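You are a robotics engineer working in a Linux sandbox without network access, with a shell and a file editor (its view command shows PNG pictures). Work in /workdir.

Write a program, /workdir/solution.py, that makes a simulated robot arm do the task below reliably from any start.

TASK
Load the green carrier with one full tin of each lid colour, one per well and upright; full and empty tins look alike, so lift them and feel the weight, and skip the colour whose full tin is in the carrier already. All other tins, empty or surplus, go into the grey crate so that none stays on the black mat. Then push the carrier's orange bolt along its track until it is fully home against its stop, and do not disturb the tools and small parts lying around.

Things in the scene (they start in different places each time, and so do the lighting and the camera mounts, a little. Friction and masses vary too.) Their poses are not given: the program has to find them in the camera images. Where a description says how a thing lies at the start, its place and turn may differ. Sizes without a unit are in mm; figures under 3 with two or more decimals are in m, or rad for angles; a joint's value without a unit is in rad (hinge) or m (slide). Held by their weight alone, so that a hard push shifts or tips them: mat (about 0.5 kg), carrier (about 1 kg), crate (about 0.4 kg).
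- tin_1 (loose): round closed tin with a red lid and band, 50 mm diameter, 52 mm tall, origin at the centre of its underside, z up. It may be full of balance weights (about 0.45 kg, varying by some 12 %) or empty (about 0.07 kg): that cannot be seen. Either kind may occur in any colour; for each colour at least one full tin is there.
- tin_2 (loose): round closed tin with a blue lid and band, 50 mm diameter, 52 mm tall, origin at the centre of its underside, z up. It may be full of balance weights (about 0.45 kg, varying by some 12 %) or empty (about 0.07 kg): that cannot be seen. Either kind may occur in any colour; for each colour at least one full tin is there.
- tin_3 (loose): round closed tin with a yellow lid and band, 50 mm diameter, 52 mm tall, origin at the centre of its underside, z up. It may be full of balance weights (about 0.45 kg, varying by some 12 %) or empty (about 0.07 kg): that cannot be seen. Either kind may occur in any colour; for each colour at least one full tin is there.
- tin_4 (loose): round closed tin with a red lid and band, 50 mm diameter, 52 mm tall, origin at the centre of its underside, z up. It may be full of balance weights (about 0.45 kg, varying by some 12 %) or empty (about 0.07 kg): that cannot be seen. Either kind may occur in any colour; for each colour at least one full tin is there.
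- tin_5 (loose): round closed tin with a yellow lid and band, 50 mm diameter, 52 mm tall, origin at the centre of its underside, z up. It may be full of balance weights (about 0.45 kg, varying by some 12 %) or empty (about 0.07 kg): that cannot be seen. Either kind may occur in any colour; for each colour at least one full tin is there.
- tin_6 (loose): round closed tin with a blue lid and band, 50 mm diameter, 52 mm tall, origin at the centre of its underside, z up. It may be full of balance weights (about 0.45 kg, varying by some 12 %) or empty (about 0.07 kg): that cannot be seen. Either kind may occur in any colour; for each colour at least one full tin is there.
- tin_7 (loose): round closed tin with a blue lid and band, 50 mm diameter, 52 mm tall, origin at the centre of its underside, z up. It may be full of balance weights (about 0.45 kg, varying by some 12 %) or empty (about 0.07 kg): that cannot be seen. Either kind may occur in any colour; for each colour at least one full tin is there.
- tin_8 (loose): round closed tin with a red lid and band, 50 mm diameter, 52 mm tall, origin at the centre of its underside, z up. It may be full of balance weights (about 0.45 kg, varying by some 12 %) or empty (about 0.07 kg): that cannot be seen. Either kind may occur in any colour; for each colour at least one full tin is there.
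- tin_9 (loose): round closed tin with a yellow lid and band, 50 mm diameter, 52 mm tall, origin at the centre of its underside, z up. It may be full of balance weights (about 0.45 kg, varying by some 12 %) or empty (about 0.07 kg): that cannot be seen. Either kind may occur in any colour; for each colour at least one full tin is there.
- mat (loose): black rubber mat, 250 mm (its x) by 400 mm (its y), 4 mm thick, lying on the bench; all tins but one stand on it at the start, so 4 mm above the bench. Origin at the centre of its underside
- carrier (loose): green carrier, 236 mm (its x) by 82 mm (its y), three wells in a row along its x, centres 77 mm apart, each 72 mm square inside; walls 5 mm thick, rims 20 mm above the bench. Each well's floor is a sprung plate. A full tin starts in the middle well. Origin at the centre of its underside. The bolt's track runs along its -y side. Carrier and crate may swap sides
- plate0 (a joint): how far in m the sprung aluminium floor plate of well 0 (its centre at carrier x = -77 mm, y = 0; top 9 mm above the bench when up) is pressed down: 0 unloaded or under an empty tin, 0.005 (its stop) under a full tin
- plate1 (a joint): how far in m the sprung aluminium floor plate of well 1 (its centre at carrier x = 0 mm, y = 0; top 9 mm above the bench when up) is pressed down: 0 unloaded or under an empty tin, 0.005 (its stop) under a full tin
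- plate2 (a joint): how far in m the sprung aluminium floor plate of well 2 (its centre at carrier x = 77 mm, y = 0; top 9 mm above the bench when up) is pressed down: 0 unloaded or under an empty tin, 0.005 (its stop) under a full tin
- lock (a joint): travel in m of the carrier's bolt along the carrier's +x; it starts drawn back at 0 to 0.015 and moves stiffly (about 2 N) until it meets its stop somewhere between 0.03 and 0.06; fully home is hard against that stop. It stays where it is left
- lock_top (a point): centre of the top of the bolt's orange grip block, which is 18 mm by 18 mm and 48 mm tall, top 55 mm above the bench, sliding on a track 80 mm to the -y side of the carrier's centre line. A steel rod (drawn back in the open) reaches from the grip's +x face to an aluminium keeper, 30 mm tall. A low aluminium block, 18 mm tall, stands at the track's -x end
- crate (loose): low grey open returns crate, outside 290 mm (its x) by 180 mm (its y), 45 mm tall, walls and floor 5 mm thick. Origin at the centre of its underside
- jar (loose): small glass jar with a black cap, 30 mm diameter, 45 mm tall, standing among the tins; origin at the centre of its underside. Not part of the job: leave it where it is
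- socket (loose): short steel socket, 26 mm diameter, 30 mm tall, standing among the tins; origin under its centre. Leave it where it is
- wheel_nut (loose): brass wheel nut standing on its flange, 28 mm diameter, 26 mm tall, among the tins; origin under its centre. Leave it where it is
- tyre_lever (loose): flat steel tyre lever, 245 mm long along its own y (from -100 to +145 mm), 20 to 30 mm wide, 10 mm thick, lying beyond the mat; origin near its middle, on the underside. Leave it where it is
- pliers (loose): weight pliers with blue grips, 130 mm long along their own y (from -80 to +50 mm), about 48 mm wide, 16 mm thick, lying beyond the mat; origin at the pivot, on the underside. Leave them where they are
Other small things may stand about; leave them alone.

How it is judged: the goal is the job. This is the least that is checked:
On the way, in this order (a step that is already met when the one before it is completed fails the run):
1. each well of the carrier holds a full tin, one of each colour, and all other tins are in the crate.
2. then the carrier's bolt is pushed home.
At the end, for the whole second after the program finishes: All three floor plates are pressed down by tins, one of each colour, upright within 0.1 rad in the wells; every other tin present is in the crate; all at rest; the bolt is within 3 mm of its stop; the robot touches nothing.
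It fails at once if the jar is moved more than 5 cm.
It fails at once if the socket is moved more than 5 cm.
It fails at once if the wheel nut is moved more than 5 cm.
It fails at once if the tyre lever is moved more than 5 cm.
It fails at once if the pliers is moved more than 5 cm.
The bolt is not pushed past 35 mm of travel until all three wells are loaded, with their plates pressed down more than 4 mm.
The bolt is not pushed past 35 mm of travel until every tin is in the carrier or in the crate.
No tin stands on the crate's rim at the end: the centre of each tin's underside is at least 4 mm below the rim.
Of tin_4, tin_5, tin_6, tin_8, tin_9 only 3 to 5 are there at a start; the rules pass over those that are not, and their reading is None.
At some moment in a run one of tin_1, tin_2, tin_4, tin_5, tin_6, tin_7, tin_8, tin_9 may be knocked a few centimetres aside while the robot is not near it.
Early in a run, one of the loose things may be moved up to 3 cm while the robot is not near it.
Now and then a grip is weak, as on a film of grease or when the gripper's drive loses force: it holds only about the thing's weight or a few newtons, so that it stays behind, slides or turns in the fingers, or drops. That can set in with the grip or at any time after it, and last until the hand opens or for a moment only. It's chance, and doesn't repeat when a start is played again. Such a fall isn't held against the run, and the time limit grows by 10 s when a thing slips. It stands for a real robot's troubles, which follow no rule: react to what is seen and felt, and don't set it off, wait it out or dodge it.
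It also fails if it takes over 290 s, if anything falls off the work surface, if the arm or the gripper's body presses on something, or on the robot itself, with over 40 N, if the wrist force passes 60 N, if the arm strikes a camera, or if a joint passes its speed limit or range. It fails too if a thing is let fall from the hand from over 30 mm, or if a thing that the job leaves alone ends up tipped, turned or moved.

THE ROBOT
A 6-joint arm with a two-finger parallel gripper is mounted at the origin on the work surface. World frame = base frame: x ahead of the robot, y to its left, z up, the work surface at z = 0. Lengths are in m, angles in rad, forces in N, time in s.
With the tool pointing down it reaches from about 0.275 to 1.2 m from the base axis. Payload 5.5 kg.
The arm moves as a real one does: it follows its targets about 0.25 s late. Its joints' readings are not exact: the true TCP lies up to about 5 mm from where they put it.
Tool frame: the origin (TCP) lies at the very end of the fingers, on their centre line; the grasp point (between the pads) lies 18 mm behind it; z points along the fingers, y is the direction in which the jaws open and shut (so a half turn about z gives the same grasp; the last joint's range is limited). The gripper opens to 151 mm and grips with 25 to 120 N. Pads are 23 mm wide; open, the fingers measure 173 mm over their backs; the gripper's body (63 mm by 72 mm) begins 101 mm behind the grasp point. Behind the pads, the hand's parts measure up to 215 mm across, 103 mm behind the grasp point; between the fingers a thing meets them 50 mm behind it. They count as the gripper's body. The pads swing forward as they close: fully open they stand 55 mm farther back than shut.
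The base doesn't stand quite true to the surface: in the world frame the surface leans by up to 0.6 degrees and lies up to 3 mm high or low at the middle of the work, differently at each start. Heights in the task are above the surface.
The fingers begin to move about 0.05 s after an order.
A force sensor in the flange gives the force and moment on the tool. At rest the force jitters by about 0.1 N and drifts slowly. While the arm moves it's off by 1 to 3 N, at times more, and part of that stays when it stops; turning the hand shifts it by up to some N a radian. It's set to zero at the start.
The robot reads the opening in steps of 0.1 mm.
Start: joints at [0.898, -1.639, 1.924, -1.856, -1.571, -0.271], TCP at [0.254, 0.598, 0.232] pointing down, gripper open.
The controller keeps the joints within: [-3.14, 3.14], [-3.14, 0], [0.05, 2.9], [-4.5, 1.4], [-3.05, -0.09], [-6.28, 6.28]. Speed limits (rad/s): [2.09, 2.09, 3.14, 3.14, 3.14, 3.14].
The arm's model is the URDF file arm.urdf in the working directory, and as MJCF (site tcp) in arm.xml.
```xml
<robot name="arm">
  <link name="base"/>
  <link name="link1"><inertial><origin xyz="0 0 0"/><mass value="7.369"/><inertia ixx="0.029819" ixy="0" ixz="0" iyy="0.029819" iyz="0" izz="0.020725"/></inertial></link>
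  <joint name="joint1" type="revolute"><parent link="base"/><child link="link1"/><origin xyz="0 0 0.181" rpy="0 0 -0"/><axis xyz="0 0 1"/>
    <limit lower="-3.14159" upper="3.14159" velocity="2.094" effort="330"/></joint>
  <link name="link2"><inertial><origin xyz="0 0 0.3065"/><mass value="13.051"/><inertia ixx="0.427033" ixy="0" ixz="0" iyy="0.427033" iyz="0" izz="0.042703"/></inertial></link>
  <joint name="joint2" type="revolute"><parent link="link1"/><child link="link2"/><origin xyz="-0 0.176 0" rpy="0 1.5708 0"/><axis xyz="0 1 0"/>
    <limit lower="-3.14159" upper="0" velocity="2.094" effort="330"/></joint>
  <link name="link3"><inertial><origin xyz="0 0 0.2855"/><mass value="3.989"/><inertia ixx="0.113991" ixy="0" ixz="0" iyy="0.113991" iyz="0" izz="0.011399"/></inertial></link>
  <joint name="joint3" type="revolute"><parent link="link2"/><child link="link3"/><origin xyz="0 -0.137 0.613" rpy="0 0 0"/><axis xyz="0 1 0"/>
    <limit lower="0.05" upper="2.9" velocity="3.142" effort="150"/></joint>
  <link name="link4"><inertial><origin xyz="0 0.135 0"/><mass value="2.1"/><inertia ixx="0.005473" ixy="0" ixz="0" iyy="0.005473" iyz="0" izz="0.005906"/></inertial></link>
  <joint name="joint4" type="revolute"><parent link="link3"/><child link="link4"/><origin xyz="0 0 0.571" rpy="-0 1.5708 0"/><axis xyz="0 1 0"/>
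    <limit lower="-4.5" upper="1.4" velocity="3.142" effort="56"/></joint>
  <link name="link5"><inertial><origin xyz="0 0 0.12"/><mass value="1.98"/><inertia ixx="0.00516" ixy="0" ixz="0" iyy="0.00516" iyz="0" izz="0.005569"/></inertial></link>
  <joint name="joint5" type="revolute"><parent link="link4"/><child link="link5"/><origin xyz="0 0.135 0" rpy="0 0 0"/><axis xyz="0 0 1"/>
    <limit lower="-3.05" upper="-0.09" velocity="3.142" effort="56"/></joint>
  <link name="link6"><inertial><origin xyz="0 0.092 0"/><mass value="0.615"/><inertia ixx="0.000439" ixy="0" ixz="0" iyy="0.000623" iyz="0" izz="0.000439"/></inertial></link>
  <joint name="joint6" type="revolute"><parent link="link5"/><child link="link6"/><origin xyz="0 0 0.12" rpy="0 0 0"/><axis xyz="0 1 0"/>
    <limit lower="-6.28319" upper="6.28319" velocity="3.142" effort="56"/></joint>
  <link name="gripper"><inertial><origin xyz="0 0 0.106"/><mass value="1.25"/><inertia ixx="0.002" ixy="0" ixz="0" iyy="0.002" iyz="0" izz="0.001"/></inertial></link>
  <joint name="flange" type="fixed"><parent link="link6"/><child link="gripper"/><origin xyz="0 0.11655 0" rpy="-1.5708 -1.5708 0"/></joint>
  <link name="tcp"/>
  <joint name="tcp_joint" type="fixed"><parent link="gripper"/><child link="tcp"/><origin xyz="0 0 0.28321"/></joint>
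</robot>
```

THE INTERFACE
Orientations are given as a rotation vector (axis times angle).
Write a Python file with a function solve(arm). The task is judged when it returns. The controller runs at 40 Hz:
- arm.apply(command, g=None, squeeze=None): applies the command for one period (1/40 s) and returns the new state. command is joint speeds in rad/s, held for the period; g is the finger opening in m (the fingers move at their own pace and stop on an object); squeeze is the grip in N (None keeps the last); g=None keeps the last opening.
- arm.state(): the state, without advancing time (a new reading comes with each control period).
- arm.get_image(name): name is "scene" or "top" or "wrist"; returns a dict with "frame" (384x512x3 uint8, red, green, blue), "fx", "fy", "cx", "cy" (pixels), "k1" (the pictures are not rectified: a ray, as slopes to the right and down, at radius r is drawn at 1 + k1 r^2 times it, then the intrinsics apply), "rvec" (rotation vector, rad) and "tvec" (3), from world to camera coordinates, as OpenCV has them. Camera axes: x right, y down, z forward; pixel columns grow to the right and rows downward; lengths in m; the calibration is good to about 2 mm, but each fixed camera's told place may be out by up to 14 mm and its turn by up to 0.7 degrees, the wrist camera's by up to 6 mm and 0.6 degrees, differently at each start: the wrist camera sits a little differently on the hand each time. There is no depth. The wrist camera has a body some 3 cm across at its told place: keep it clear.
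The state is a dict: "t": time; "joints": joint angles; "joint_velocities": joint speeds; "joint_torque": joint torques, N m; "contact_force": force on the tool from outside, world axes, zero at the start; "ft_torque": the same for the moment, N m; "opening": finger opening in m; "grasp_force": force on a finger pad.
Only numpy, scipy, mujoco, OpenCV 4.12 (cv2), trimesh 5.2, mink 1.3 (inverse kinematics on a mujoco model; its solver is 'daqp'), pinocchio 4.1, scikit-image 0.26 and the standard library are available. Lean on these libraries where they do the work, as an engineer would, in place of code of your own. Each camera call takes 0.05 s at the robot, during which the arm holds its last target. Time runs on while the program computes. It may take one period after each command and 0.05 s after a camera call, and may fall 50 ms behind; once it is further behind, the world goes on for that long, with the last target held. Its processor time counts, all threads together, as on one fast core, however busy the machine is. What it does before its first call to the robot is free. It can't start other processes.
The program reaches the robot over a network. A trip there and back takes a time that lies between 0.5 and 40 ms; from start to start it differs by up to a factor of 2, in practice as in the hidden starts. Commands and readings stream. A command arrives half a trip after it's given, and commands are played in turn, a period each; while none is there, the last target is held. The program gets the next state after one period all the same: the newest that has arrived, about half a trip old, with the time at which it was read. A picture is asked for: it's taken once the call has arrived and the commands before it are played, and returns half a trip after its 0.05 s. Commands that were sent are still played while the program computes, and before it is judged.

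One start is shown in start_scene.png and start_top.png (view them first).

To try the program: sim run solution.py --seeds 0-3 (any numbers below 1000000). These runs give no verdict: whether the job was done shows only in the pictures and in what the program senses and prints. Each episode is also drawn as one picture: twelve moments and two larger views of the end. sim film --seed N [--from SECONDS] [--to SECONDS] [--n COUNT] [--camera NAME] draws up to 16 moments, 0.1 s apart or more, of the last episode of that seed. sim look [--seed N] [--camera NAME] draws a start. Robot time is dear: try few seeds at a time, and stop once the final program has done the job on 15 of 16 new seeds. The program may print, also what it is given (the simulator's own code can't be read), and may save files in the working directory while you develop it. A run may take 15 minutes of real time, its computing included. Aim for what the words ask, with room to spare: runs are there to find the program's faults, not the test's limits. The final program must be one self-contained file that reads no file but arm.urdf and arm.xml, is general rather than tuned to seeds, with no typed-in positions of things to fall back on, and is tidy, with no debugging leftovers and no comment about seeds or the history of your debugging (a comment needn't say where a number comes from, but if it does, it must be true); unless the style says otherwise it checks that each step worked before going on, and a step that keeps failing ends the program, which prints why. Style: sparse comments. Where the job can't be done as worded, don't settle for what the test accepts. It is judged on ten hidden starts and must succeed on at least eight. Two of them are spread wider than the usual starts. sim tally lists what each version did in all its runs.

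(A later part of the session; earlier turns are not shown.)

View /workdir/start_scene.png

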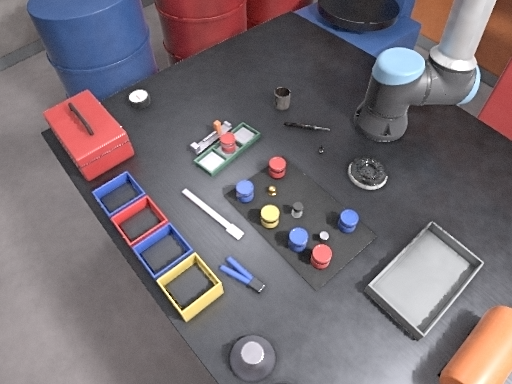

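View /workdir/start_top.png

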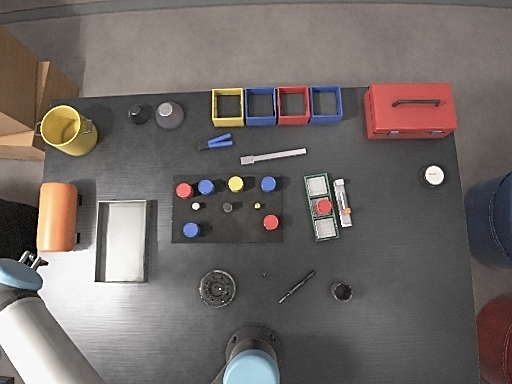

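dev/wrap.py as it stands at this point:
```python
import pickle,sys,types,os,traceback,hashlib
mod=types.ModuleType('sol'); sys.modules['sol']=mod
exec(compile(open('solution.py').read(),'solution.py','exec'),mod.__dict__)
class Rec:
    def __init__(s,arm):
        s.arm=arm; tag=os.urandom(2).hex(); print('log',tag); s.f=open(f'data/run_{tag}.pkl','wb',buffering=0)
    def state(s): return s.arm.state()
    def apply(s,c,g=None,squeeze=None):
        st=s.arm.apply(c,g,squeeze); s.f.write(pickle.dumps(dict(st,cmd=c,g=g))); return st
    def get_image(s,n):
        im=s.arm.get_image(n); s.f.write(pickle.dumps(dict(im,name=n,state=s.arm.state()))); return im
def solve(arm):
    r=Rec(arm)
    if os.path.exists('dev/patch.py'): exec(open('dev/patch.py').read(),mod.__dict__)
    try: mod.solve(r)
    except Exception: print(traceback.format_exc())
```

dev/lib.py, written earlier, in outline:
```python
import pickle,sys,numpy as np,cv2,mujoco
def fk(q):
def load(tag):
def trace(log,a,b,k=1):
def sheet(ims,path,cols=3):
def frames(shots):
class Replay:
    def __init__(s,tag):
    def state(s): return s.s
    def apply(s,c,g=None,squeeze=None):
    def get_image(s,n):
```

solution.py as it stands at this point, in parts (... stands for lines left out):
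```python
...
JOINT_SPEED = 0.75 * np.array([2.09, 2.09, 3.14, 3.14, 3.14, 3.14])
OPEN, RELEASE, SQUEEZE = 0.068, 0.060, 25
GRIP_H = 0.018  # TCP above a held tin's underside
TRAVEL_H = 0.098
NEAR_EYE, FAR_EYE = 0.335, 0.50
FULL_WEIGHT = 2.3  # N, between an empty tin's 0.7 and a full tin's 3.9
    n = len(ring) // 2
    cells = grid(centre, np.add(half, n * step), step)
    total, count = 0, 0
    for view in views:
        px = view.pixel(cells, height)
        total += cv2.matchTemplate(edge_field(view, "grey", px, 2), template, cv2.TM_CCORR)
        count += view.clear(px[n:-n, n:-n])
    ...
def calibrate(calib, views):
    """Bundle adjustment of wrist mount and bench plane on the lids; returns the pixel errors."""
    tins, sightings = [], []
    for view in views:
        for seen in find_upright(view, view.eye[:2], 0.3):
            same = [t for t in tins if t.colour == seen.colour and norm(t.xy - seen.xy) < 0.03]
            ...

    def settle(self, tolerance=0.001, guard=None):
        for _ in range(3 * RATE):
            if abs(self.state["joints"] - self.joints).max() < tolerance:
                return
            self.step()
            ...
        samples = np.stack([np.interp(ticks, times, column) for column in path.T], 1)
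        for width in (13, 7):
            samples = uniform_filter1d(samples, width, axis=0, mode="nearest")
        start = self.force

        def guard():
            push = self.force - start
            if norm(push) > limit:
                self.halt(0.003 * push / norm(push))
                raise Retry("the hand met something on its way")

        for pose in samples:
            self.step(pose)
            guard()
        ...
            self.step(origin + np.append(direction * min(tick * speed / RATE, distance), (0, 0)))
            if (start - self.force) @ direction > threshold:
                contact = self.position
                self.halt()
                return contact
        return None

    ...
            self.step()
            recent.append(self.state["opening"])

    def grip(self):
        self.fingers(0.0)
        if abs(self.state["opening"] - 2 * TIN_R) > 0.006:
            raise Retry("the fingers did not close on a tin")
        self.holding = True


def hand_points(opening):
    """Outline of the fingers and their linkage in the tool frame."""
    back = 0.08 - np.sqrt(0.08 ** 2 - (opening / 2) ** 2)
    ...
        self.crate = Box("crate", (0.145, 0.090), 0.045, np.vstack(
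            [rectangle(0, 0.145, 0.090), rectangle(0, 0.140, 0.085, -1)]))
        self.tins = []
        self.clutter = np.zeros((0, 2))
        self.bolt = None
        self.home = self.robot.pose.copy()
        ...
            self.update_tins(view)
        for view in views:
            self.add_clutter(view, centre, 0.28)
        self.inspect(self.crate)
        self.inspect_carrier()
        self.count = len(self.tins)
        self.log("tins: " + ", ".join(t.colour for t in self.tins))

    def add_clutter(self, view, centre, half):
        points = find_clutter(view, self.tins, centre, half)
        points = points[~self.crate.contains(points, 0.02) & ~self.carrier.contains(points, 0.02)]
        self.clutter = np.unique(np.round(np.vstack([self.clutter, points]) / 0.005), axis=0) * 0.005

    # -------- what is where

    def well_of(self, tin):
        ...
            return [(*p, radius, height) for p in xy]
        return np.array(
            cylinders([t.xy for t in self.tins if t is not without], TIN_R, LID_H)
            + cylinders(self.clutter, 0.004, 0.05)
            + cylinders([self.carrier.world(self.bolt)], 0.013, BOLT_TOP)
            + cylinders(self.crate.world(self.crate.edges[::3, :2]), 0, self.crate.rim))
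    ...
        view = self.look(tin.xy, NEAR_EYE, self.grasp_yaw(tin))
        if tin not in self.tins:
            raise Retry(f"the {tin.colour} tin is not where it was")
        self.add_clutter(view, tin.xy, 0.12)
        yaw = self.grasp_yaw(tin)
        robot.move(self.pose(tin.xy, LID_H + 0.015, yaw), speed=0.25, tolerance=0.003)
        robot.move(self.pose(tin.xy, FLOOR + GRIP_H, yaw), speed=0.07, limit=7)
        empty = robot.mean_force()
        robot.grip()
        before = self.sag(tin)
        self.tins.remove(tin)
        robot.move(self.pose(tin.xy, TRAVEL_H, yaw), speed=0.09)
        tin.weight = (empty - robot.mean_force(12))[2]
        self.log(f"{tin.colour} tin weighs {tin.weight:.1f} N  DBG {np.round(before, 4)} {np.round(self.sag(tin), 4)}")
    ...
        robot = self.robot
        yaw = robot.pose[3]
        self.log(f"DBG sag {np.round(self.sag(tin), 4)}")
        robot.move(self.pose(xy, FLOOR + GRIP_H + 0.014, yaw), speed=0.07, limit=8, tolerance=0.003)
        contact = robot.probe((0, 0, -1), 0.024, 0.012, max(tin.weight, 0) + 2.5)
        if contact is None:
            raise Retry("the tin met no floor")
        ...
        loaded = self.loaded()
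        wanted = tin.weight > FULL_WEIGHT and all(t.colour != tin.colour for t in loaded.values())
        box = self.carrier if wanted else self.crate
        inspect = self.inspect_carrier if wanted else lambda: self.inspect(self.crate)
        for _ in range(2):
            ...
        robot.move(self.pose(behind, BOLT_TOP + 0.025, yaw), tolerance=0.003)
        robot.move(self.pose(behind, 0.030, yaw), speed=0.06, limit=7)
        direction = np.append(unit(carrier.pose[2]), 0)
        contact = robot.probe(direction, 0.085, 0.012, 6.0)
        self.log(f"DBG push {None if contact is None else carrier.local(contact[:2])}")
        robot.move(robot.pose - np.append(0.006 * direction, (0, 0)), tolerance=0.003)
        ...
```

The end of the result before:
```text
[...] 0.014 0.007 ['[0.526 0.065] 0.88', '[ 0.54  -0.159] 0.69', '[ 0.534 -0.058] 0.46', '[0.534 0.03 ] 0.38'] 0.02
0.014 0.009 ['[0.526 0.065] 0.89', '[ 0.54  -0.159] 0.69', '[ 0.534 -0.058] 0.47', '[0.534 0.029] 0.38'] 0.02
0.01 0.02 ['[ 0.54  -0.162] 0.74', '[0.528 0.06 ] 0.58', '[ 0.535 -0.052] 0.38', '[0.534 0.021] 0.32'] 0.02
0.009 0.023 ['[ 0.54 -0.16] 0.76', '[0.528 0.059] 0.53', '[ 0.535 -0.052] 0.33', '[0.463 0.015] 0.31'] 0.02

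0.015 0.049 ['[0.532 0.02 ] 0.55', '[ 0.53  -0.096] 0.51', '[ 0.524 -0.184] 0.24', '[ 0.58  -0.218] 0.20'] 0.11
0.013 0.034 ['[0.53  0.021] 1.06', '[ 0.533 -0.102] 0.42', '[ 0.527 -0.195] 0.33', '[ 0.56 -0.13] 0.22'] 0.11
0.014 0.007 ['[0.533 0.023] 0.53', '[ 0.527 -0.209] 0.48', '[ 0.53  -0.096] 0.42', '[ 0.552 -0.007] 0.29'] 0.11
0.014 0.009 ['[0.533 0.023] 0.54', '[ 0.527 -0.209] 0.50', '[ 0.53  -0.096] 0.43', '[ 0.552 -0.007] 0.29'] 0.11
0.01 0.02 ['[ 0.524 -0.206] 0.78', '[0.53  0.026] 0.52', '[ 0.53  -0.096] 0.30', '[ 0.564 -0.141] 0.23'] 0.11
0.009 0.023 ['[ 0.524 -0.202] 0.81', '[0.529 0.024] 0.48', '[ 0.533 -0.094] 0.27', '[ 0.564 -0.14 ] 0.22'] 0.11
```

```bash
cd /workdir; python - <<'E'
s=open('solution.py').read()
def rep(a,b,n=1):
    global s
    assert s.count(a)>=1,a
    s=s.replace(a,b)
def cut(a,b,new):
    global s
    i=s.index(a); k=s.index(b,i); s=s[:i]+new+s[k:]
rep('''SEARCH =''','''# Radius and height of the round top by which the socket, wheel nut and jar are found.
PART_TOPS = ((0.013, 0.034), (0.0095, 0.022), (0.015, 0.049))
SEARCH =''')
rep("self.clutter = np.zeros((0, 2))","self.parts = []")
cut('''        for view in views:
            self.add_clutter''','''        self.inspect(self.crate)''','''        self.locate_parts(views)
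''')
cut("    def add_clutter","    # -------- what is where",'''    def locate_parts(self, views):
        spots = np.array([t.xy for t in self.loose()])
        for top in PART_TOPS:
            avoid = [(t.xy, 0.035) for t in self.tins] + [(xy, 0.025) for xy, _ in self.parts]
            xy, score = find_circle(views, *top, self.mat, abs(spots - self.mat).max(0) + 0.06, avoid)
            self.log(f"DBG part {xy.round(3)} {score:.2f}")
            self.parts.append((xy, top))

    def recheck_parts(self, view):
        """Where a part seems to have been moved, both places are kept clear from then on."""
        for old, top in self.parts[:len(PART_TOPS)]:
            if norm(old - view.eye[:2]) < 0.12:
                xy, score = find_circle([view], *top, old, 0.035, [(t.xy, 0.038) for t in self.tins])
                if score > 0.45 and all(norm(xy - known) > 0.01 for known, _ in self.parts):
                    self.log(f"DBG part moved {old.round(3)} {xy.round(3)} {score:.2f}")
                    self.parts.append((xy, top))

''')
rep("self.add_clutter(view, tin.xy, 0.12)","self.recheck_parts(view)")
rep("+ cylinders(self.clutter, 0.004, 0.05)","+ [(*xy, 0.016, max(height, 0.034)) for xy, (_, height) in self.parts]")
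cut("    def halt(","    def move(",'''    def halt(self, back_off):
        """Draws the target back behind the lagging arm."""
        self.step(np.append(self.position + back_off, self.pose[3:]))
        self.settle()

''')
cut("        start = self.force\n","        for pose in samples",'''        start = self.force

        def guard():
            if norm(self.force - start) > limit:
                lag = self.pose[:3] - self.position
                self.halt(-0.003 * lag / max(norm(lag), 0.001))
                raise Retry("the hand met something on its way")

''')
rep("self.halt()\n","self.halt(-0.0012 * direction)\n")
cut("    def grip(","        if abs(self.state",'''    def grip(self):
        """Closes slowly while drawing back, since the pads swing forward as they close."""
        back = np.append(-orientation(*self.pose[3:])[:, 2], (0, 0))
        for opening in np.linspace(self.opening, 2 * TIN_R - 0.004, 20):
            self.opening = opening
            self.step(self.pose + back * SWING / 20)
        self.fingers(0.0)
''')
rep("TRAVEL_H = ","SWING = 0.004  # how far the pads advance between OPEN and a tin's width\nTRAVEL_H = ")
rep("robot.move(self.pose(tin.xy, FLOOR + GRIP_H, yaw), speed=0.07, limit=7)","robot.move(self.pose(tin.xy, FLOOR + GRIP_H - SWING, yaw), speed=0.06, limit=7)")
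rep("robot.move(self.pose(tin.xy, TRAVEL_H, yaw), speed=0.09)","robot.move(self.pose(tin.xy, TRAVEL_H, yaw), speed=0.09, limit=np.inf)")
rep("FLOOR + GRIP_H + 0.014, yaw), speed=0.07, limit=8, tolerance=0.003)","FLOOR + GRIP_H + 0.011, yaw), speed=0.07, limit=8, tolerance=0.002)")
rep("0.024, 0.012, max","0.022, 0.008, max")
rep("0.085, 0.012, 6.0","0.085, 0.010, 6.0")
open('solution.py','w').write(s)
E
python - <<'E'
s=open('/workdir/dev/patch.py').read()
open('/workdir/dev/patch.py','w').write(s[:s.index('_p=')])
E
sim run dev/wrap.py --seeds 1
```

```text
seed 1: ran (177.02 s, 3.65 s of it while the program computed)
  peaks (forces smoothed over 0.04 s; joint_speed as a share of its limit): {'wrist_N': 11.6, 'joint_speed': 0.65}
  printed:
    log 9f64
       0.0 s  DBG spots [[0.635, -0.151], [0.477, -0.072], [0.61, 0.136], [0.487, 0.031], [0.602, 0.037], [0.501, -0.175], [0.602, -0.059], [0.465, 0.123], [0.719, 0.174]]
      10.8 s  DBG calib 72 0.16 1.08 [ 0.0057  0.0025 -0.0071 -0.0082 -0.0033  0.0076] [ 0.0005 -0.0253  0.0032]
      10.8 s  DBG calib 72 0.16 1.27 [ 0.0058  0.0015 -0.0046 -0.0076 -0.003   0.0073] [ 0.0018 -0.017   0.0029]
      10.8 s  DBG part [0.536 0.095] 0.88
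      10.8 s  DBG part [ 0.559 -0.132] 0.83
      10.8 s  DBG part [ 0.553 -0.019] 0.63
      14.0 s  DBG crate [ 0.533   0.426  -0.0087] 0.70
      16.9 s  DBG carrier [ 0.531  -0.358   0.1396] 0.55
      16.9 s  DBG bolt [-0.021 -0.08 ]
      16.9 s  tins: red, red, red, yellow, yellow, blue, blue, blue, yellow
    TOUCH 22.6917 -0.0038554703873151866
      23.8 s  DBG yaw -1.99 gap 0.033 worst 0.019
      25.8 s  DBG yaw -1.99 gap 0.032 worst 0.019
      31.8 s  red tin weighs 5.0 N  DBG [-0.025  0.025] [-0.025   0.0325]
      34.8 s  DBG hover carrier [ 0.533  -0.359   0.1396] 0.61 shift 0.0022
      34.8 s  DBG sag [-0.025   0.0245]
      38.8 s  DBG contact 0.0039
      42.0 s  DBG carrier [ 0.532  -0.359   0.1396] 0.55
      42.0 s  DBG bolt [-0.02  -0.081]
      42.0 s  red tin put in the carrier DBG True [0.0001 0.0029]
      42.0 s  DBG yaw -3.87 gap 0.033 worst 0.009
      44.4 s  the blue tin is not where it was
      47.0 s  DBG yaw -2.30 gap 0.030 worst 0.010
      49.0 s  DBG yaw -2.30 gap 0.030 worst 0.010
      55.0 s  yellow tin weighs 1.3 N  DBG [-0.026  0.033] [-0.026   0.0335]
      57.9 s  DBG hover crate [ 0.533   0.429  -0.0087] 0.63 shift 0.0030
      57.9 s  DBG sag [-0.0255  0.025 ]
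      62.3 s  DBG contact 0.0003
      65.1 s  DBG crate [ 0.533   0.426  -0.0087] 0.69
      65.1 s  yellow tin put in the crate DBG True [-0.0025 -0.0031]
      65.1 s  DBG yaw -0.88 gap 0.028 worst 0.009
      67.4 s  DBG yaw -0.88 gap 0.027 worst 0.010
      73.5 s  yellow tin weighs 4.5 N  DBG [-0.023   0.0345] [-0.0235  0.035 ]
      76.4 s  DBG hover crate [ 0.533   0.427  -0.0087] 0.71 shift 0.0010
      76.4 s  DBG sag [-0.0235  0.026 ]
      80.5 s  DBG contact 0.0030
      83.2 s  DBG crate [ 0.533   0.426  -0.0087] 0.70
      83.2 s  yellow tin put in the crate DBG True [-0.0025 -0.0008]
      83.2 s  DBG yaw -1.58 gap 0.026 worst 0.013
      85.5 s  DBG yaw -1.58 gap 0.026 worst 0.012
      91.5 s  blue tin weighs 4.5 N  DBG [-0.0255  0.025 ] [-0.019   0.0275]
      94.0 s  DBG hover carrier [ 0.532  -0.36    0.1396] 0.59 shift 0.0010
      94.0 s  DBG sag [-0.019  0.036]
      96.7 s  DBG contact 0.0150
      99.8 s  DBG carrier [ 0.531  -0.358   0.1396] 0.53
      99.8 s  DBG bolt [-0.021 -0.08 ]
      99.8 s  blue tin put in the carrier DBG True [-0.0007 -0.0004]
      99.8 s  DBG yaw -1.61 gap 0.032 worst 0.019
     101.8 s  DBG yaw -1.61 gap 0.031 worst 0.019
     107.8 s  red tin weighs 4.7 N  DBG [-0.025   0.0255] [-0.0255  0.032 ]
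     111.0 s  DBG hover crate [ 0.533   0.428  -0.0087] 0.68 shift 0.0020
     111.0 s  DBG sag [-0.0245  0.026 ]
     115.2 s  DBG contact 0.0020
     117.9 s  DBG crate [ 0.533   0.426  -0.0087] 0.70
     117.9 s  red tin put in the crate DBG True [-0.0028 -0.0021]
     117.9 s  DBG yaw -1.40 gap 0.028 worst 0.025
     120.4 s  DBG yaw -1.40 gap 0.028 worst 0.025
     126.4 s  red tin weighs 1.2 N  DBG [-0.026  0.026] [-0.026  0.025]
     129.8 s  DBG hover crate [ 0.532   0.428  -0.0087] 0.61 shift 0.0022
     129.8 s  DBG sag [-0.0235  0.0255]
     134.3 s  DBG contact -0.0001
     137.1 s  DBG crate [ 0.533   0.426  -0.0087] 0.70
     137.1 s  red tin put in the crate DBG True [-0.0015 -0.0029]
     137.1 s  DBG yaw -1.58 gap 0.032 worst 0.017
     139.8 s  DBG yaw -1.58 gap 0.029 worst 0.014
     145.8 s  blue tin weighs 0.9 N  DBG [-0.025   0.0255] [-0.0255  0.0245]
     149.2 s  DBG hover crate [ 0.532   0.427  -0.0087] 0.65 shift 0.0014
     149.2 s  DBG sag [-0.0225  0.026 ]
     153.4 s  DBG contact 0.0021
     156.2 s  DBG crate [ 0.533   0.426  -0.0087] 0.71
     156.2 s  blue tin put in the crate DBG True [-0.0008 -0.0011]
     159.1 s  DBG carrier [ 0.531  -0.358   0.1396] 0.54
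     159.1 s  DBG bolt [-0.021 -0.08 ]
     172.0 s  DBG push None
     175.5 s  DBG carrier [ 0.559  -0.356   0.3491] 0.49
     175.5 s  DBG bolt [ 0.013 -0.081]
seed 1 drawn, picture: /workdir/pics/film_6_1.png
1 run
```

View /workdir/pics/film_6_1.png

```bash
cd /workdir; python - <<'E'
import sys;sys.path.insert(0,'dev')
from lib import *
log,shots=load('9f64')
trace(log,161.5,172.5,6); print(); trace(log,88.6,97.2,5)
F=frames(shots); T=[s['state']['t'] for s in shots]
sheet([f for f,t in zip(F,T) if t<11 or 41<t<50 or 88<t<92][2:],'pics/m.png')
E
```

View /workdir/pics/m.png

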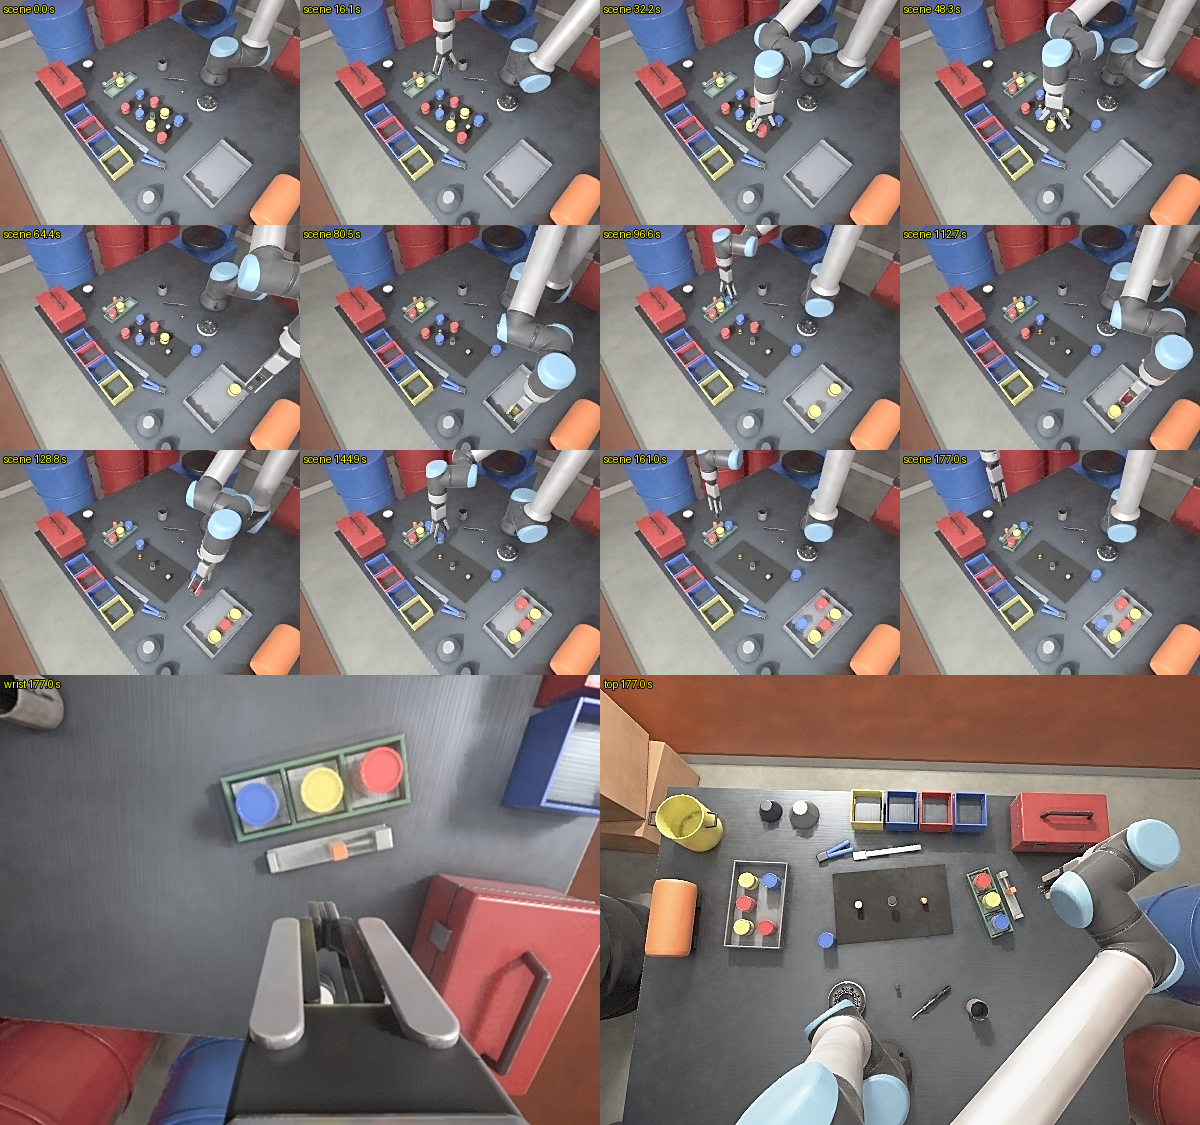

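```text
161.51 [ 491.15 -444.37   82.52] [-0.7  7.1  0.4] op -0.0 gf 0.0 0.0 cmd 0.055
161.66 [ 491.18 -444.44   80.8 ] [-1.3  7.6  0.8] op 0.0 gf 0.0 0.0 cmd 0.107
161.81 [ 491.2  -444.47   76.24] [-0.3  5.8  1.1] op 0.0 gf 0.0 0.0 cmd 0.121
161.96 [ 491.19 -444.47   69.14] [-1.8  6.7  0.5] op -0.0 gf 0.0 0.0 cmd 0.122
162.11 [ 491.19 -444.46   60.84] [-0.8  6.6 -0.1] op 0.0 gf 0.0 0.0 cmd 0.122
162.26 [ 491.18 -444.46   52.1 ] [-0.4  6.8  1.2] op 0.0 gf 0.0 0.0 cmd 0.097
162.41 [ 491.15 -444.42   43.84] [-0.8  7.1  0.4] op 0.0 gf 0.0 0.0 cmd 0.041
162.56 [ 491.11 -444.36   37.75] [0.  6.1 0.1] op -0.0 gf 0.0 0.0 cmd 0.002
162.71 [ 491.1  -444.35   34.6 ] [-0.7  5.9  0.4] op 0.0 gf 0.0 0.0 cmd 0.000
162.86 [ 491.12 -444.37   33.36] [-1.   6.2  0.2] op -0.0 gf 0.0 0.0 cmd 0.000
163.01 [ 491.13 -444.38   32.93] [-0.7  6.5  0.3] op 0.0 gf 0.0 0.0 cmd 0.000
163.16 [ 491.27 -444.32   32.78] [-0.9  6.4  0.2] op 0.0 gf 0.0 0.0 cmd 0.014
163.31 [ 491.94 -444.27   32.73] [-1.2  6.9  0.3] op 0.0 gf 0.0 0.0 cmd 0.014
163.46 [ 493.11 -444.11   32.71] [-1.   6.9  0.5] op 0.0 gf 0.0 0.0 cmd 0.014
163.61 [ 494.49 -443.92   32.7 ] [-1.3  6.6  0.5] op 0.0 gf 0.0 0.0 cmd 0.014
163.76 [ 495.93 -443.71   32.7 ] [-1.3  6.3  0.3] op 0.0 gf 0.0 0.0 cmd 0.014
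163.91 [ 497.41 -443.51   32.7 ] [-0.9  6.4  0.5] op -0.0 gf 0.0 0.0 cmd 0.014
164.06 [ 498.89 -443.3    32.7 ] [-1.   6.1  0.2] op -0.0 gf 0.0 0.0 cmd 0.014
164.21 [ 500.27 -443.11   32.68] [-3.1  6.1  0.7] op 0.0 gf 1.0 0.0 cmd 0.014
164.36 [ 501.69 -442.93   32.68] [-3.  6.  1.] op 0.0 gf 1.0 0.0 cmd 0.014
164.51 [ 503.17 -442.73   32.68] [-3.1  6.2  0.8] op 0.0 gf 1.0 0.0 cmd 0.014
164.66 [ 504.65 -442.52   32.67] [-3.1  6.1  0.7] op 0.0 gf 1.0 0.0 cmd 0.014
164.81 [ 506.13 -442.32   32.67] [-3.4  6.4  0.2] op 0.0 gf 1.0 0.0 cmd 0.014
164.96 [ 507.61 -442.12   32.66] [-3.   5.5 -0. ] op 0.0 gf 1.0 0.0 cmd 0.014
165.11 [ 509.09 -441.92   32.66] [-2.3  5.3  0.2] op 0.0 gf 1.0 0.0 cmd 0.014
165.26 [ 510.57 -441.72   32.66] [-2.6  5.2 -0.6] op 0.0 gf 1.0 0.0 cmd 0.014
165.41 [ 512.05 -441.52   32.65] [-2.8  5.4 -0.8] op 0.0 gf 1.0 0.0 cmd 0.014
165.56 [ 513.53 -441.31   32.65] [-2.7  4.7 -0.6] op 0.0 gf 1.0 0.0 cmd 0.014
165.71 [ 515.01 -441.11   32.64] [-2.8  4.7 -0.5] op 0.0 gf 1.0 0.0 cmd 0.014
165.86 [ 516.49 -440.91   32.64] [-2.8  4.4 -1.1] op 0.0 gf 1.0 0.0 cmd 0.014
166.01 [ 517.97 -440.71   32.63] [-2.6  4.9 -1.1] op 0.0 gf 1.0 0.0 cmd 0.014
166.16 [ 519.46 -440.51   32.64] [-3.2  4.7 -1.3] op 0.0 gf 1.0 0.0 cmd 0.013
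166.31 [ 520.95 -440.3    32.64] [-2.7  4.6 -1.1] op 0.0 gf 1.0 0.0 cmd 0.013
166.46 [ 522.44 -440.09   32.64] [-3.5  4.6 -1.3] op 0.0 gf 1.0 0.0 cmd 0.013
166.61 [ 523.92 -439.89   32.64] [-3.1  4.3 -1. ] op 0.0 gf 1.0 0.0 cmd 0.013
166.76 [ 525.41 -439.68   32.64] [-2.9  4.4 -1.2] op 0.0 gf 1.0 0.0 cmd 0.013
166.91 [ 526.89 -439.48   32.64] [-2.7  4.2 -1.2] op 0.0 gf 1.0 0.0 cmd 0.013
167.06 [ 528.38 -439.27   32.65] [-2.7  4.5 -1.2] op 0.0 gf 1.0 0.0 cmd 0.013
167.21 [ 529.87 -439.06   32.65] [-2.6  4.9 -1.2] op 0.0 gf 1.0 0.0 cmd 0.013
167.36 [ 531.35 -438.86   32.65] [-2.6  4.6 -1.4] op 0.0 gf 1.0 0.0 cmd 0.013
167.51 [ 532.75 -438.64   32.62] [-3.6  5.5 -0.3] op 0.0 gf 1.6 0.0 cmd 0.013
167.66 [ 534.19 -438.34   32.6 ] [-4.4  6.2  1. ] op 0.0 gf 1.8 0.0 cmd 0.013
167.81 [ 535.66 -438.11   32.59] [-4.5  6.6  0.5] op 0.0 gf 1.9 0.0 cmd 0.013
167.96 [ 537.14 -437.88   32.58] [-4.6  6.3  0.6] op 0.0 gf 1.9 0.0 cmd 0.013
168.11 [ 538.62 -437.67   32.57] [-4.4  6.2  0.3] op 0.0 gf 1.9 0.0 cmd 0.013
168.26 [ 540.1  -437.46   32.57] [-4.9  6.5  0.5] op 0.0 gf 1.9 0.0 cmd 0.013
168.41 [ 541.58 -437.24   32.56] [-4.2  5.7  0.6] op 0.0 gf 1.9 0.0 cmd 0.013
168.56 [ 543.06 -437.02   32.55] [-4.7  5.9  0.8] op 0.0 gf 1.8 0.0 cmd 0.013
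168.71 [ 544.54 -436.81   32.54] [-4.8  5.7  0.5] op 0.0 gf 1.8 0.0 cmd 0.013
168.86 [ 546.03 -436.59   32.53] [-5.2  5.9  0.4] op 0.0 gf 1.8 0.0 cmd 0.013
169.01 [ 547.51 -436.37   32.52] [-4.7  6.1  0.5] op 0.0 gf 1.8 0.0 cmd 0.013
169.16 [ 548.99 -436.16   32.51] [-4.6  5.7  0.1] op 0.0 gf 1.8 0.0 cmd 0.013
169.31 [ 550.47 -435.94   32.51] [-4.6  6.1 -0.1] op 0.0 gf 1.8 0.0 cmd 0.013
169.46 [ 551.95 -435.72   32.5 ] [-4.2  6.2 -0.1] op 0.0 gf 1.8 0.0 cmd 0.013
169.61 [ 553.43 -435.5    32.49] [-4.3  6.4  0.2] op 0.0 gf 1.8 0.0 cmd 0.013
169.76 [ 554.91 -435.29   32.48] [-4.3  6.2  0.1] op 0.0 gf 1.8 0.0 cmd 0.013
169.91 [ 556.39 -435.07   32.47] [-4.8  6.2 -0.1] op 0.0 gf 1.8 0.0 cmd 0.013
170.06 [ 557.87 -434.86   32.46] [-4.5  5.5 -0.1] op 0.0 gf 1.8 0.0 cmd 0.013
170.21 [ 559.36 -434.64   32.46] [-4.5  5.8 -0.5] op 0.0 gf 1.8 0.0 cmd 0.013
170.36 [ 560.84 -434.43   32.45] [-4.6  6.  -0.5] op 0.0 gf 1.8 0.0 cmd 0.013
170.51 [ 562.32 -434.21   32.44] [-4.5  6.3 -0.5] op 0.0 gf 1.7 0.0 cmd 0.013
170.66 [ 563.8  -434.     32.43] [-4.7  6.6 -0.6] op 0.0 gf 1.7 0.0 cmd 0.013
170.81 [ 565.28 -433.78   32.42] [-4.7  6.6 -0.9] op 0.0 gf 1.7 0.0 cmd 0.013
170.96 [ 566.76 -433.56   32.42] [-4.7  5.8 -1. ] op 0.0 gf 1.7 0.0 cmd 0.013
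171.11 [ 568.24 -433.35   32.41] [-4.2  6.6 -1.2] op 0.0 gf 1.7 0.0 cmd 0.013
171.26 [ 569.72 -433.13   32.4 ] [-4.9  6.6 -1.1] op 0.0 gf 1.7 0.0 cmd 0.013
171.41 [ 571.21 -432.92   32.4 ] [-4.4  6.6 -1. ] op 0.0 gf 1.7 0.0 cmd 0.013
171.56 [ 572.69 -432.7    32.39] [-4.5  6.3 -1.5] op 0.0 gf 1.7 0.0 cmd 0.000
171.71 [ 573.92 -432.53   32.38] [-4.3  6.4 -1. ] op 0.0 gf 1.7 0.0 cmd 0.000
171.86 [ 574.5  -432.44   32.38] [-4.2  6.5 -1.1] op 0.0 gf 1.7 0.0 cmd 0.000
172.01 [ 574.71 -432.41   32.38] [-4.4  6.1 -1. ] op 0.0 gf 1.7 0.0 cmd 0.000
172.16 [ 574.77 -432.4    32.37] [-4.3  6.3 -1. ] op 0.0 gf 1.7 0.0 cmd 0.014
172.31 [ 574.45 -432.51   32.45] [-1.5  6.6 -0.4] op 0.0 gf 0.3 0.0 cmd 0.025
172.46 [ 573.13 -432.87   32.7 ] [-1.   6.8  0.5] op 0.0 gf 0.0 0.0 cmd 0.014

88.61 [605.23 -72.43  20.08] [-5.1  5.   0.5] op 68.0 gf 0.0 0.068 cmd 0.000
88.73 [605.24 -72.43  19.95] [-5.1  4.9  0.5] op 68.0 gf 0.0 0.068 cmd 0.000
88.86 [605.23 -72.43  19.96] [-5.1  5.   0.6] op 65.9 gf 0.0 0.06336842105263159 cmd 0.018
88.98 [605.23 -72.43  20.38] [-5.3  5.3  0.1] op 60.2 gf 0.0 0.057578947368421056 cmd 0.018
89.11 [605.23 -72.43  21.11] [-5.3  5.   0. ] op 54.3 gf 0.0 0.051789473684210524 cmd 0.018
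89.23 [605.86 -72.58  22.41] [-2.7  5.2  1. ] op 49.0 gf 22.7 0.046 cmd 0.018
89.36 [605.01 -72.33  22.67] [-5.2  5.1 -3.7] op 48.9 gf 26.5 0.0 cmd 0.000
89.53 [604.94 -72.33  23.3 ] [-5.8  5.1 -2.1] op 48.9 gf 26.1 0.0 cmd 0.002
89.66 [604.94 -72.32  23.53] [-5.8  4.8 -2. ] op 48.9 gf 26.1 0.0 cmd 0.046
89.78 [604.89 -72.31  24.36] [-5.7  5.  -2.3] op 48.9 gf 26.1 0.0 cmd 0.122
89.91 [604.87 -72.3   27.29] [-5.4  5.1 -2.3] op 48.7 gf 26.1 0.0 cmd 0.184
90.03 [604.93 -72.32  33.33] [-5.   5.  -2.1] op 48.5 gf 26.2 0.0 cmd 0.196
90.16 [604.89 -72.29  41.86] [-5.6  4.3 -5.8] op 48.4 gf 27.4 0.0 cmd 0.194
90.28 [604.97 -72.32  51.96] [-5.1  4.  -4.2] op 48.4 gf 27.4 0.0 cmd 0.192
90.41 [605.03 -72.34  62.73] [-4.9  4.5 -4.4] op 48.4 gf 27.4 0.0 cmd 0.183
90.53 [605.07 -72.36  73.66] [-5.   5.6 -4.3] op 48.4 gf 27.4 0.0 cmd 0.128
90.66 [605.11 -72.37  83.71] [-5.   5.1 -4.3] op 48.4 gf 27.4 0.0 cmd 0.055
90.78 [605.12 -72.38  91.33] [-5.1  5.8 -3.1] op 48.4 gf 27.4 0.0 cmd 0.005
90.91 [605.06 -72.35  95.81] [-5.2  5.  -3.9] op 48.4 gf 27.4 0.0 cmd 0.000
91.03 [604.98 -72.32  97.92] [-5.5  5.3 -4.1] op 48.4 gf 27.4 0.0 cmd 0.000
91.16 [604.95 -72.31  98.83] [-5.4  5.3 -3.8] op 48.4 gf 27.4 0.0 cmd 0.000
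91.28 [604.9  -72.29  99.2 ] [-5.4  5.  -3.8] op 48.4 gf 27.4 0.0 cmd 0.000
91.41 [604.89 -72.28  99.35] [-5.1  5.1 -4. ] op 48.4 gf 27.4 0.0 cmd 0.000
91.58 [604.89 -72.28  99.43] [-5.2  5.  -3.8] op 48.4 gf 27.4 0.0 cmd 0.000
91.71 [604.88 -72.3   99.45] [-5.2  5.1 -4. ] op 48.4 gf 27.4 0.0 cmd 0.185
91.83 [604.71 -73.21  99.46] [-4.7  5.5 -3.5] op 48.4 gf 27.4 0.0 cmd 0.777
91.96 [603.82 -78.39  99.46] [-4.6  6.7 -4.8] op 48.4 gf 27.4 0.0 cmd 1.402
92.08 [601.69 -91.42  99.47] [-4.5  6.1 -4.9] op 48.4 gf 27.4 0.0 cmd 1.673
92.21 [ 598.14 -112.58   99.49] [-5.4  5.4 -5.5] op 48.4 gf 27.4 0.0 cmd 1.675
92.33 [ 592.52 -138.55   99.52] [-3.3  2.5 -4.8] op 48.4 gf 27.4 0.0 cmd 1.687
92.46 [ 583.63 -166.02   99.61] [-7.5  4.9 -3.8] op 48.4 gf 27.4 0.0 cmd 1.701
92.58 [ 571.09 -193.27   99.75] [-5.5  0.7 -2.7] op 48.4 gf 27.4 0.0 cmd 1.705
92.71 [ 555.93 -219.92   99.94] [-6.8  1.5 -4.3] op 48.4 gf 27.4 0.0 cmd 1.705
92.83 [ 539.46 -246.16  100.15] [-4.8  3.8 -4.9] op 48.4 gf 27.4 0.0 cmd 1.702
92.96 [ 522.42 -272.18  100.36] [-3.7  2.1 -5.4] op 48.4 gf 27.4 0.0 cmd 1.697
93.08 [ 505.17 -298.05  100.57] [-2.8  1.  -1.6] op 48.4 gf 27.4 0.0 cmd 1.435
93.21 [ 488.48 -322.79  100.78] [-3.2 -1.3 -4.2] op 48.4 gf 27.4 0.0 cmd 0.810
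93.33 [ 474.35 -343.31  100.95] [-4.5 -2.  -5.9] op 48.4 gf 27.4 0.0 cmd 0.208
93.46 [ 464.71 -356.92  101.06] [-4.8 -2.5 -4. ] op 48.4 gf 27.4 0.0 cmd 0.000
93.58 [ 459.56 -363.99  101.11] [-3.8 -2.3 -3.7] op 48.4 gf 27.4 0.0 cmd 0.000
93.71 [ 457.22 -367.15  101.13] [-3.3  0.1 -3.3] op 48.4 gf 27.4 0.0 cmd 0.000
93.83 [ 456.22 -368.48  101.14] [-3.3 -0.2 -3.5] op 48.4 gf 27.4 0.0 cmd 0.000
93.96 [ 455.81 -369.03  101.15] [-3.6 -0.5 -3.8] op 48.4 gf 27.4 0.0 cmd 0.000
94.30 [ 455.55 -369.37  101.15] [-3.3 -0.5 -3.6] op 48.4 gf 27.4 0.0 cmd 0.000
94.42 [ 455.54 -369.39  101.14] [-3.4 -0.6 -3.6] op 48.4 gf 27.4 0.0 cmd 0.025
94.55 [ 455.56 -369.42  100.75] [-3.3 -0.4 -3.5] op 48.4 gf 27.4 0.0 cmd 0.081
94.67 [ 455.59 -369.47   98.93] [-3.4  0.5 -3. ] op 48.4 gf 27.4 0.0 cmd 0.135
94.80 [ 455.61 -369.5    94.73] [-3.6 -0.3 -2.9] op 48.4 gf 27.4 0.0 cmd 0.152
94.92 [ 455.61 -369.5    88.32] [-2.6 -0.8 -4.2] op 48.4 gf 27.4 0.0 cmd 0.153
95.05 [ 455.6  -369.5    80.59] [-2.7 -0.1 -3.2] op 48.4 gf 27.4 0.0 cmd 0.155
95.17 [ 455.6  -369.5    72.27] [-4.2 -0.2 -3.9] op 48.4 gf 27.4 0.0 cmd 0.156
95.30 [ 455.6 -369.5   63.7] [-3.8  0.3 -3.7] op 48.4 gf 27.4 0.0 cmd 0.147
95.42 [ 455.59 -369.48   55.16] [-4.2  0.4 -3.6] op 48.4 gf 27.4 0.0 cmd 0.099
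95.55 [ 455.55 -369.42   47.51] [-3.1 -0.8 -4.2] op 48.4 gf 27.4 0.0 cmd 0.038
95.67 [ 455.5  -369.36   41.91] [-3.6 -0.2 -3.5] op 48.4 gf 27.6 0.0 cmd 0.002
95.80 [ 455.57 -369.41   38.84] [-3.6  0.1 -1.4] op 48.4 gf 27.6 0.0 cmd 0.000
95.92 [ 455.59 -369.44   37.39] [-3.4  0.1 -1.1] op 48.4 gf 27.6 0.0 cmd 0.000
96.05 [ 455.63 -369.48   36.79] [-3.5  0.7  1. ] op 48.4 gf 27.8 0.0 cmd 0.000
96.17 [ 455.75 -369.61   36.69] [-4.1  1.1  3.5] op 48.4 gf 28.0 0.0 cmd 0.018
96.30 [ 455.87 -369.75   36.49] [-4.6  2.4  8.6] op 48.4 gf 28.4 0.0 cmd 0.018
96.42 [ 455.97 -369.86   36.58] [-4.7  1.6  6.1] op 48.4 gf 28.2 0.0 cmd 0.000
96.55 [ 455.81 -369.72   36.93] [-3.4 -1.  -1.1] op 48.4 gf 27.6 0.0 cmd 0.000
96.67 [ 455.8  -369.7    37.27] [-3.5 -1.1 -1.1] op 48.4 gf 27.6 0.06 cmd 0.000
96.80 [ 455.85 -369.73   37.52] [-3.8 -0.6  0.5] op 59.8 gf 0.0 0.06 cmd 0.000
96.92 [ 455.86 -369.74   37.63] [-3.6 -0.4  0.5] op 59.9 gf 0.0 0.06 cmd 0.000
97.05 [ 455.86 -369.74   37.7 ] [-3.3 -0.5  0.4] op 60.1 gf 0.0 0.06 cmd 0.056
97.17 [ 455.81 -369.67   38.54] [-3.2 -0.3 -0.2] op 60.1 gf 0.0 0.06 cmd 0.181
```

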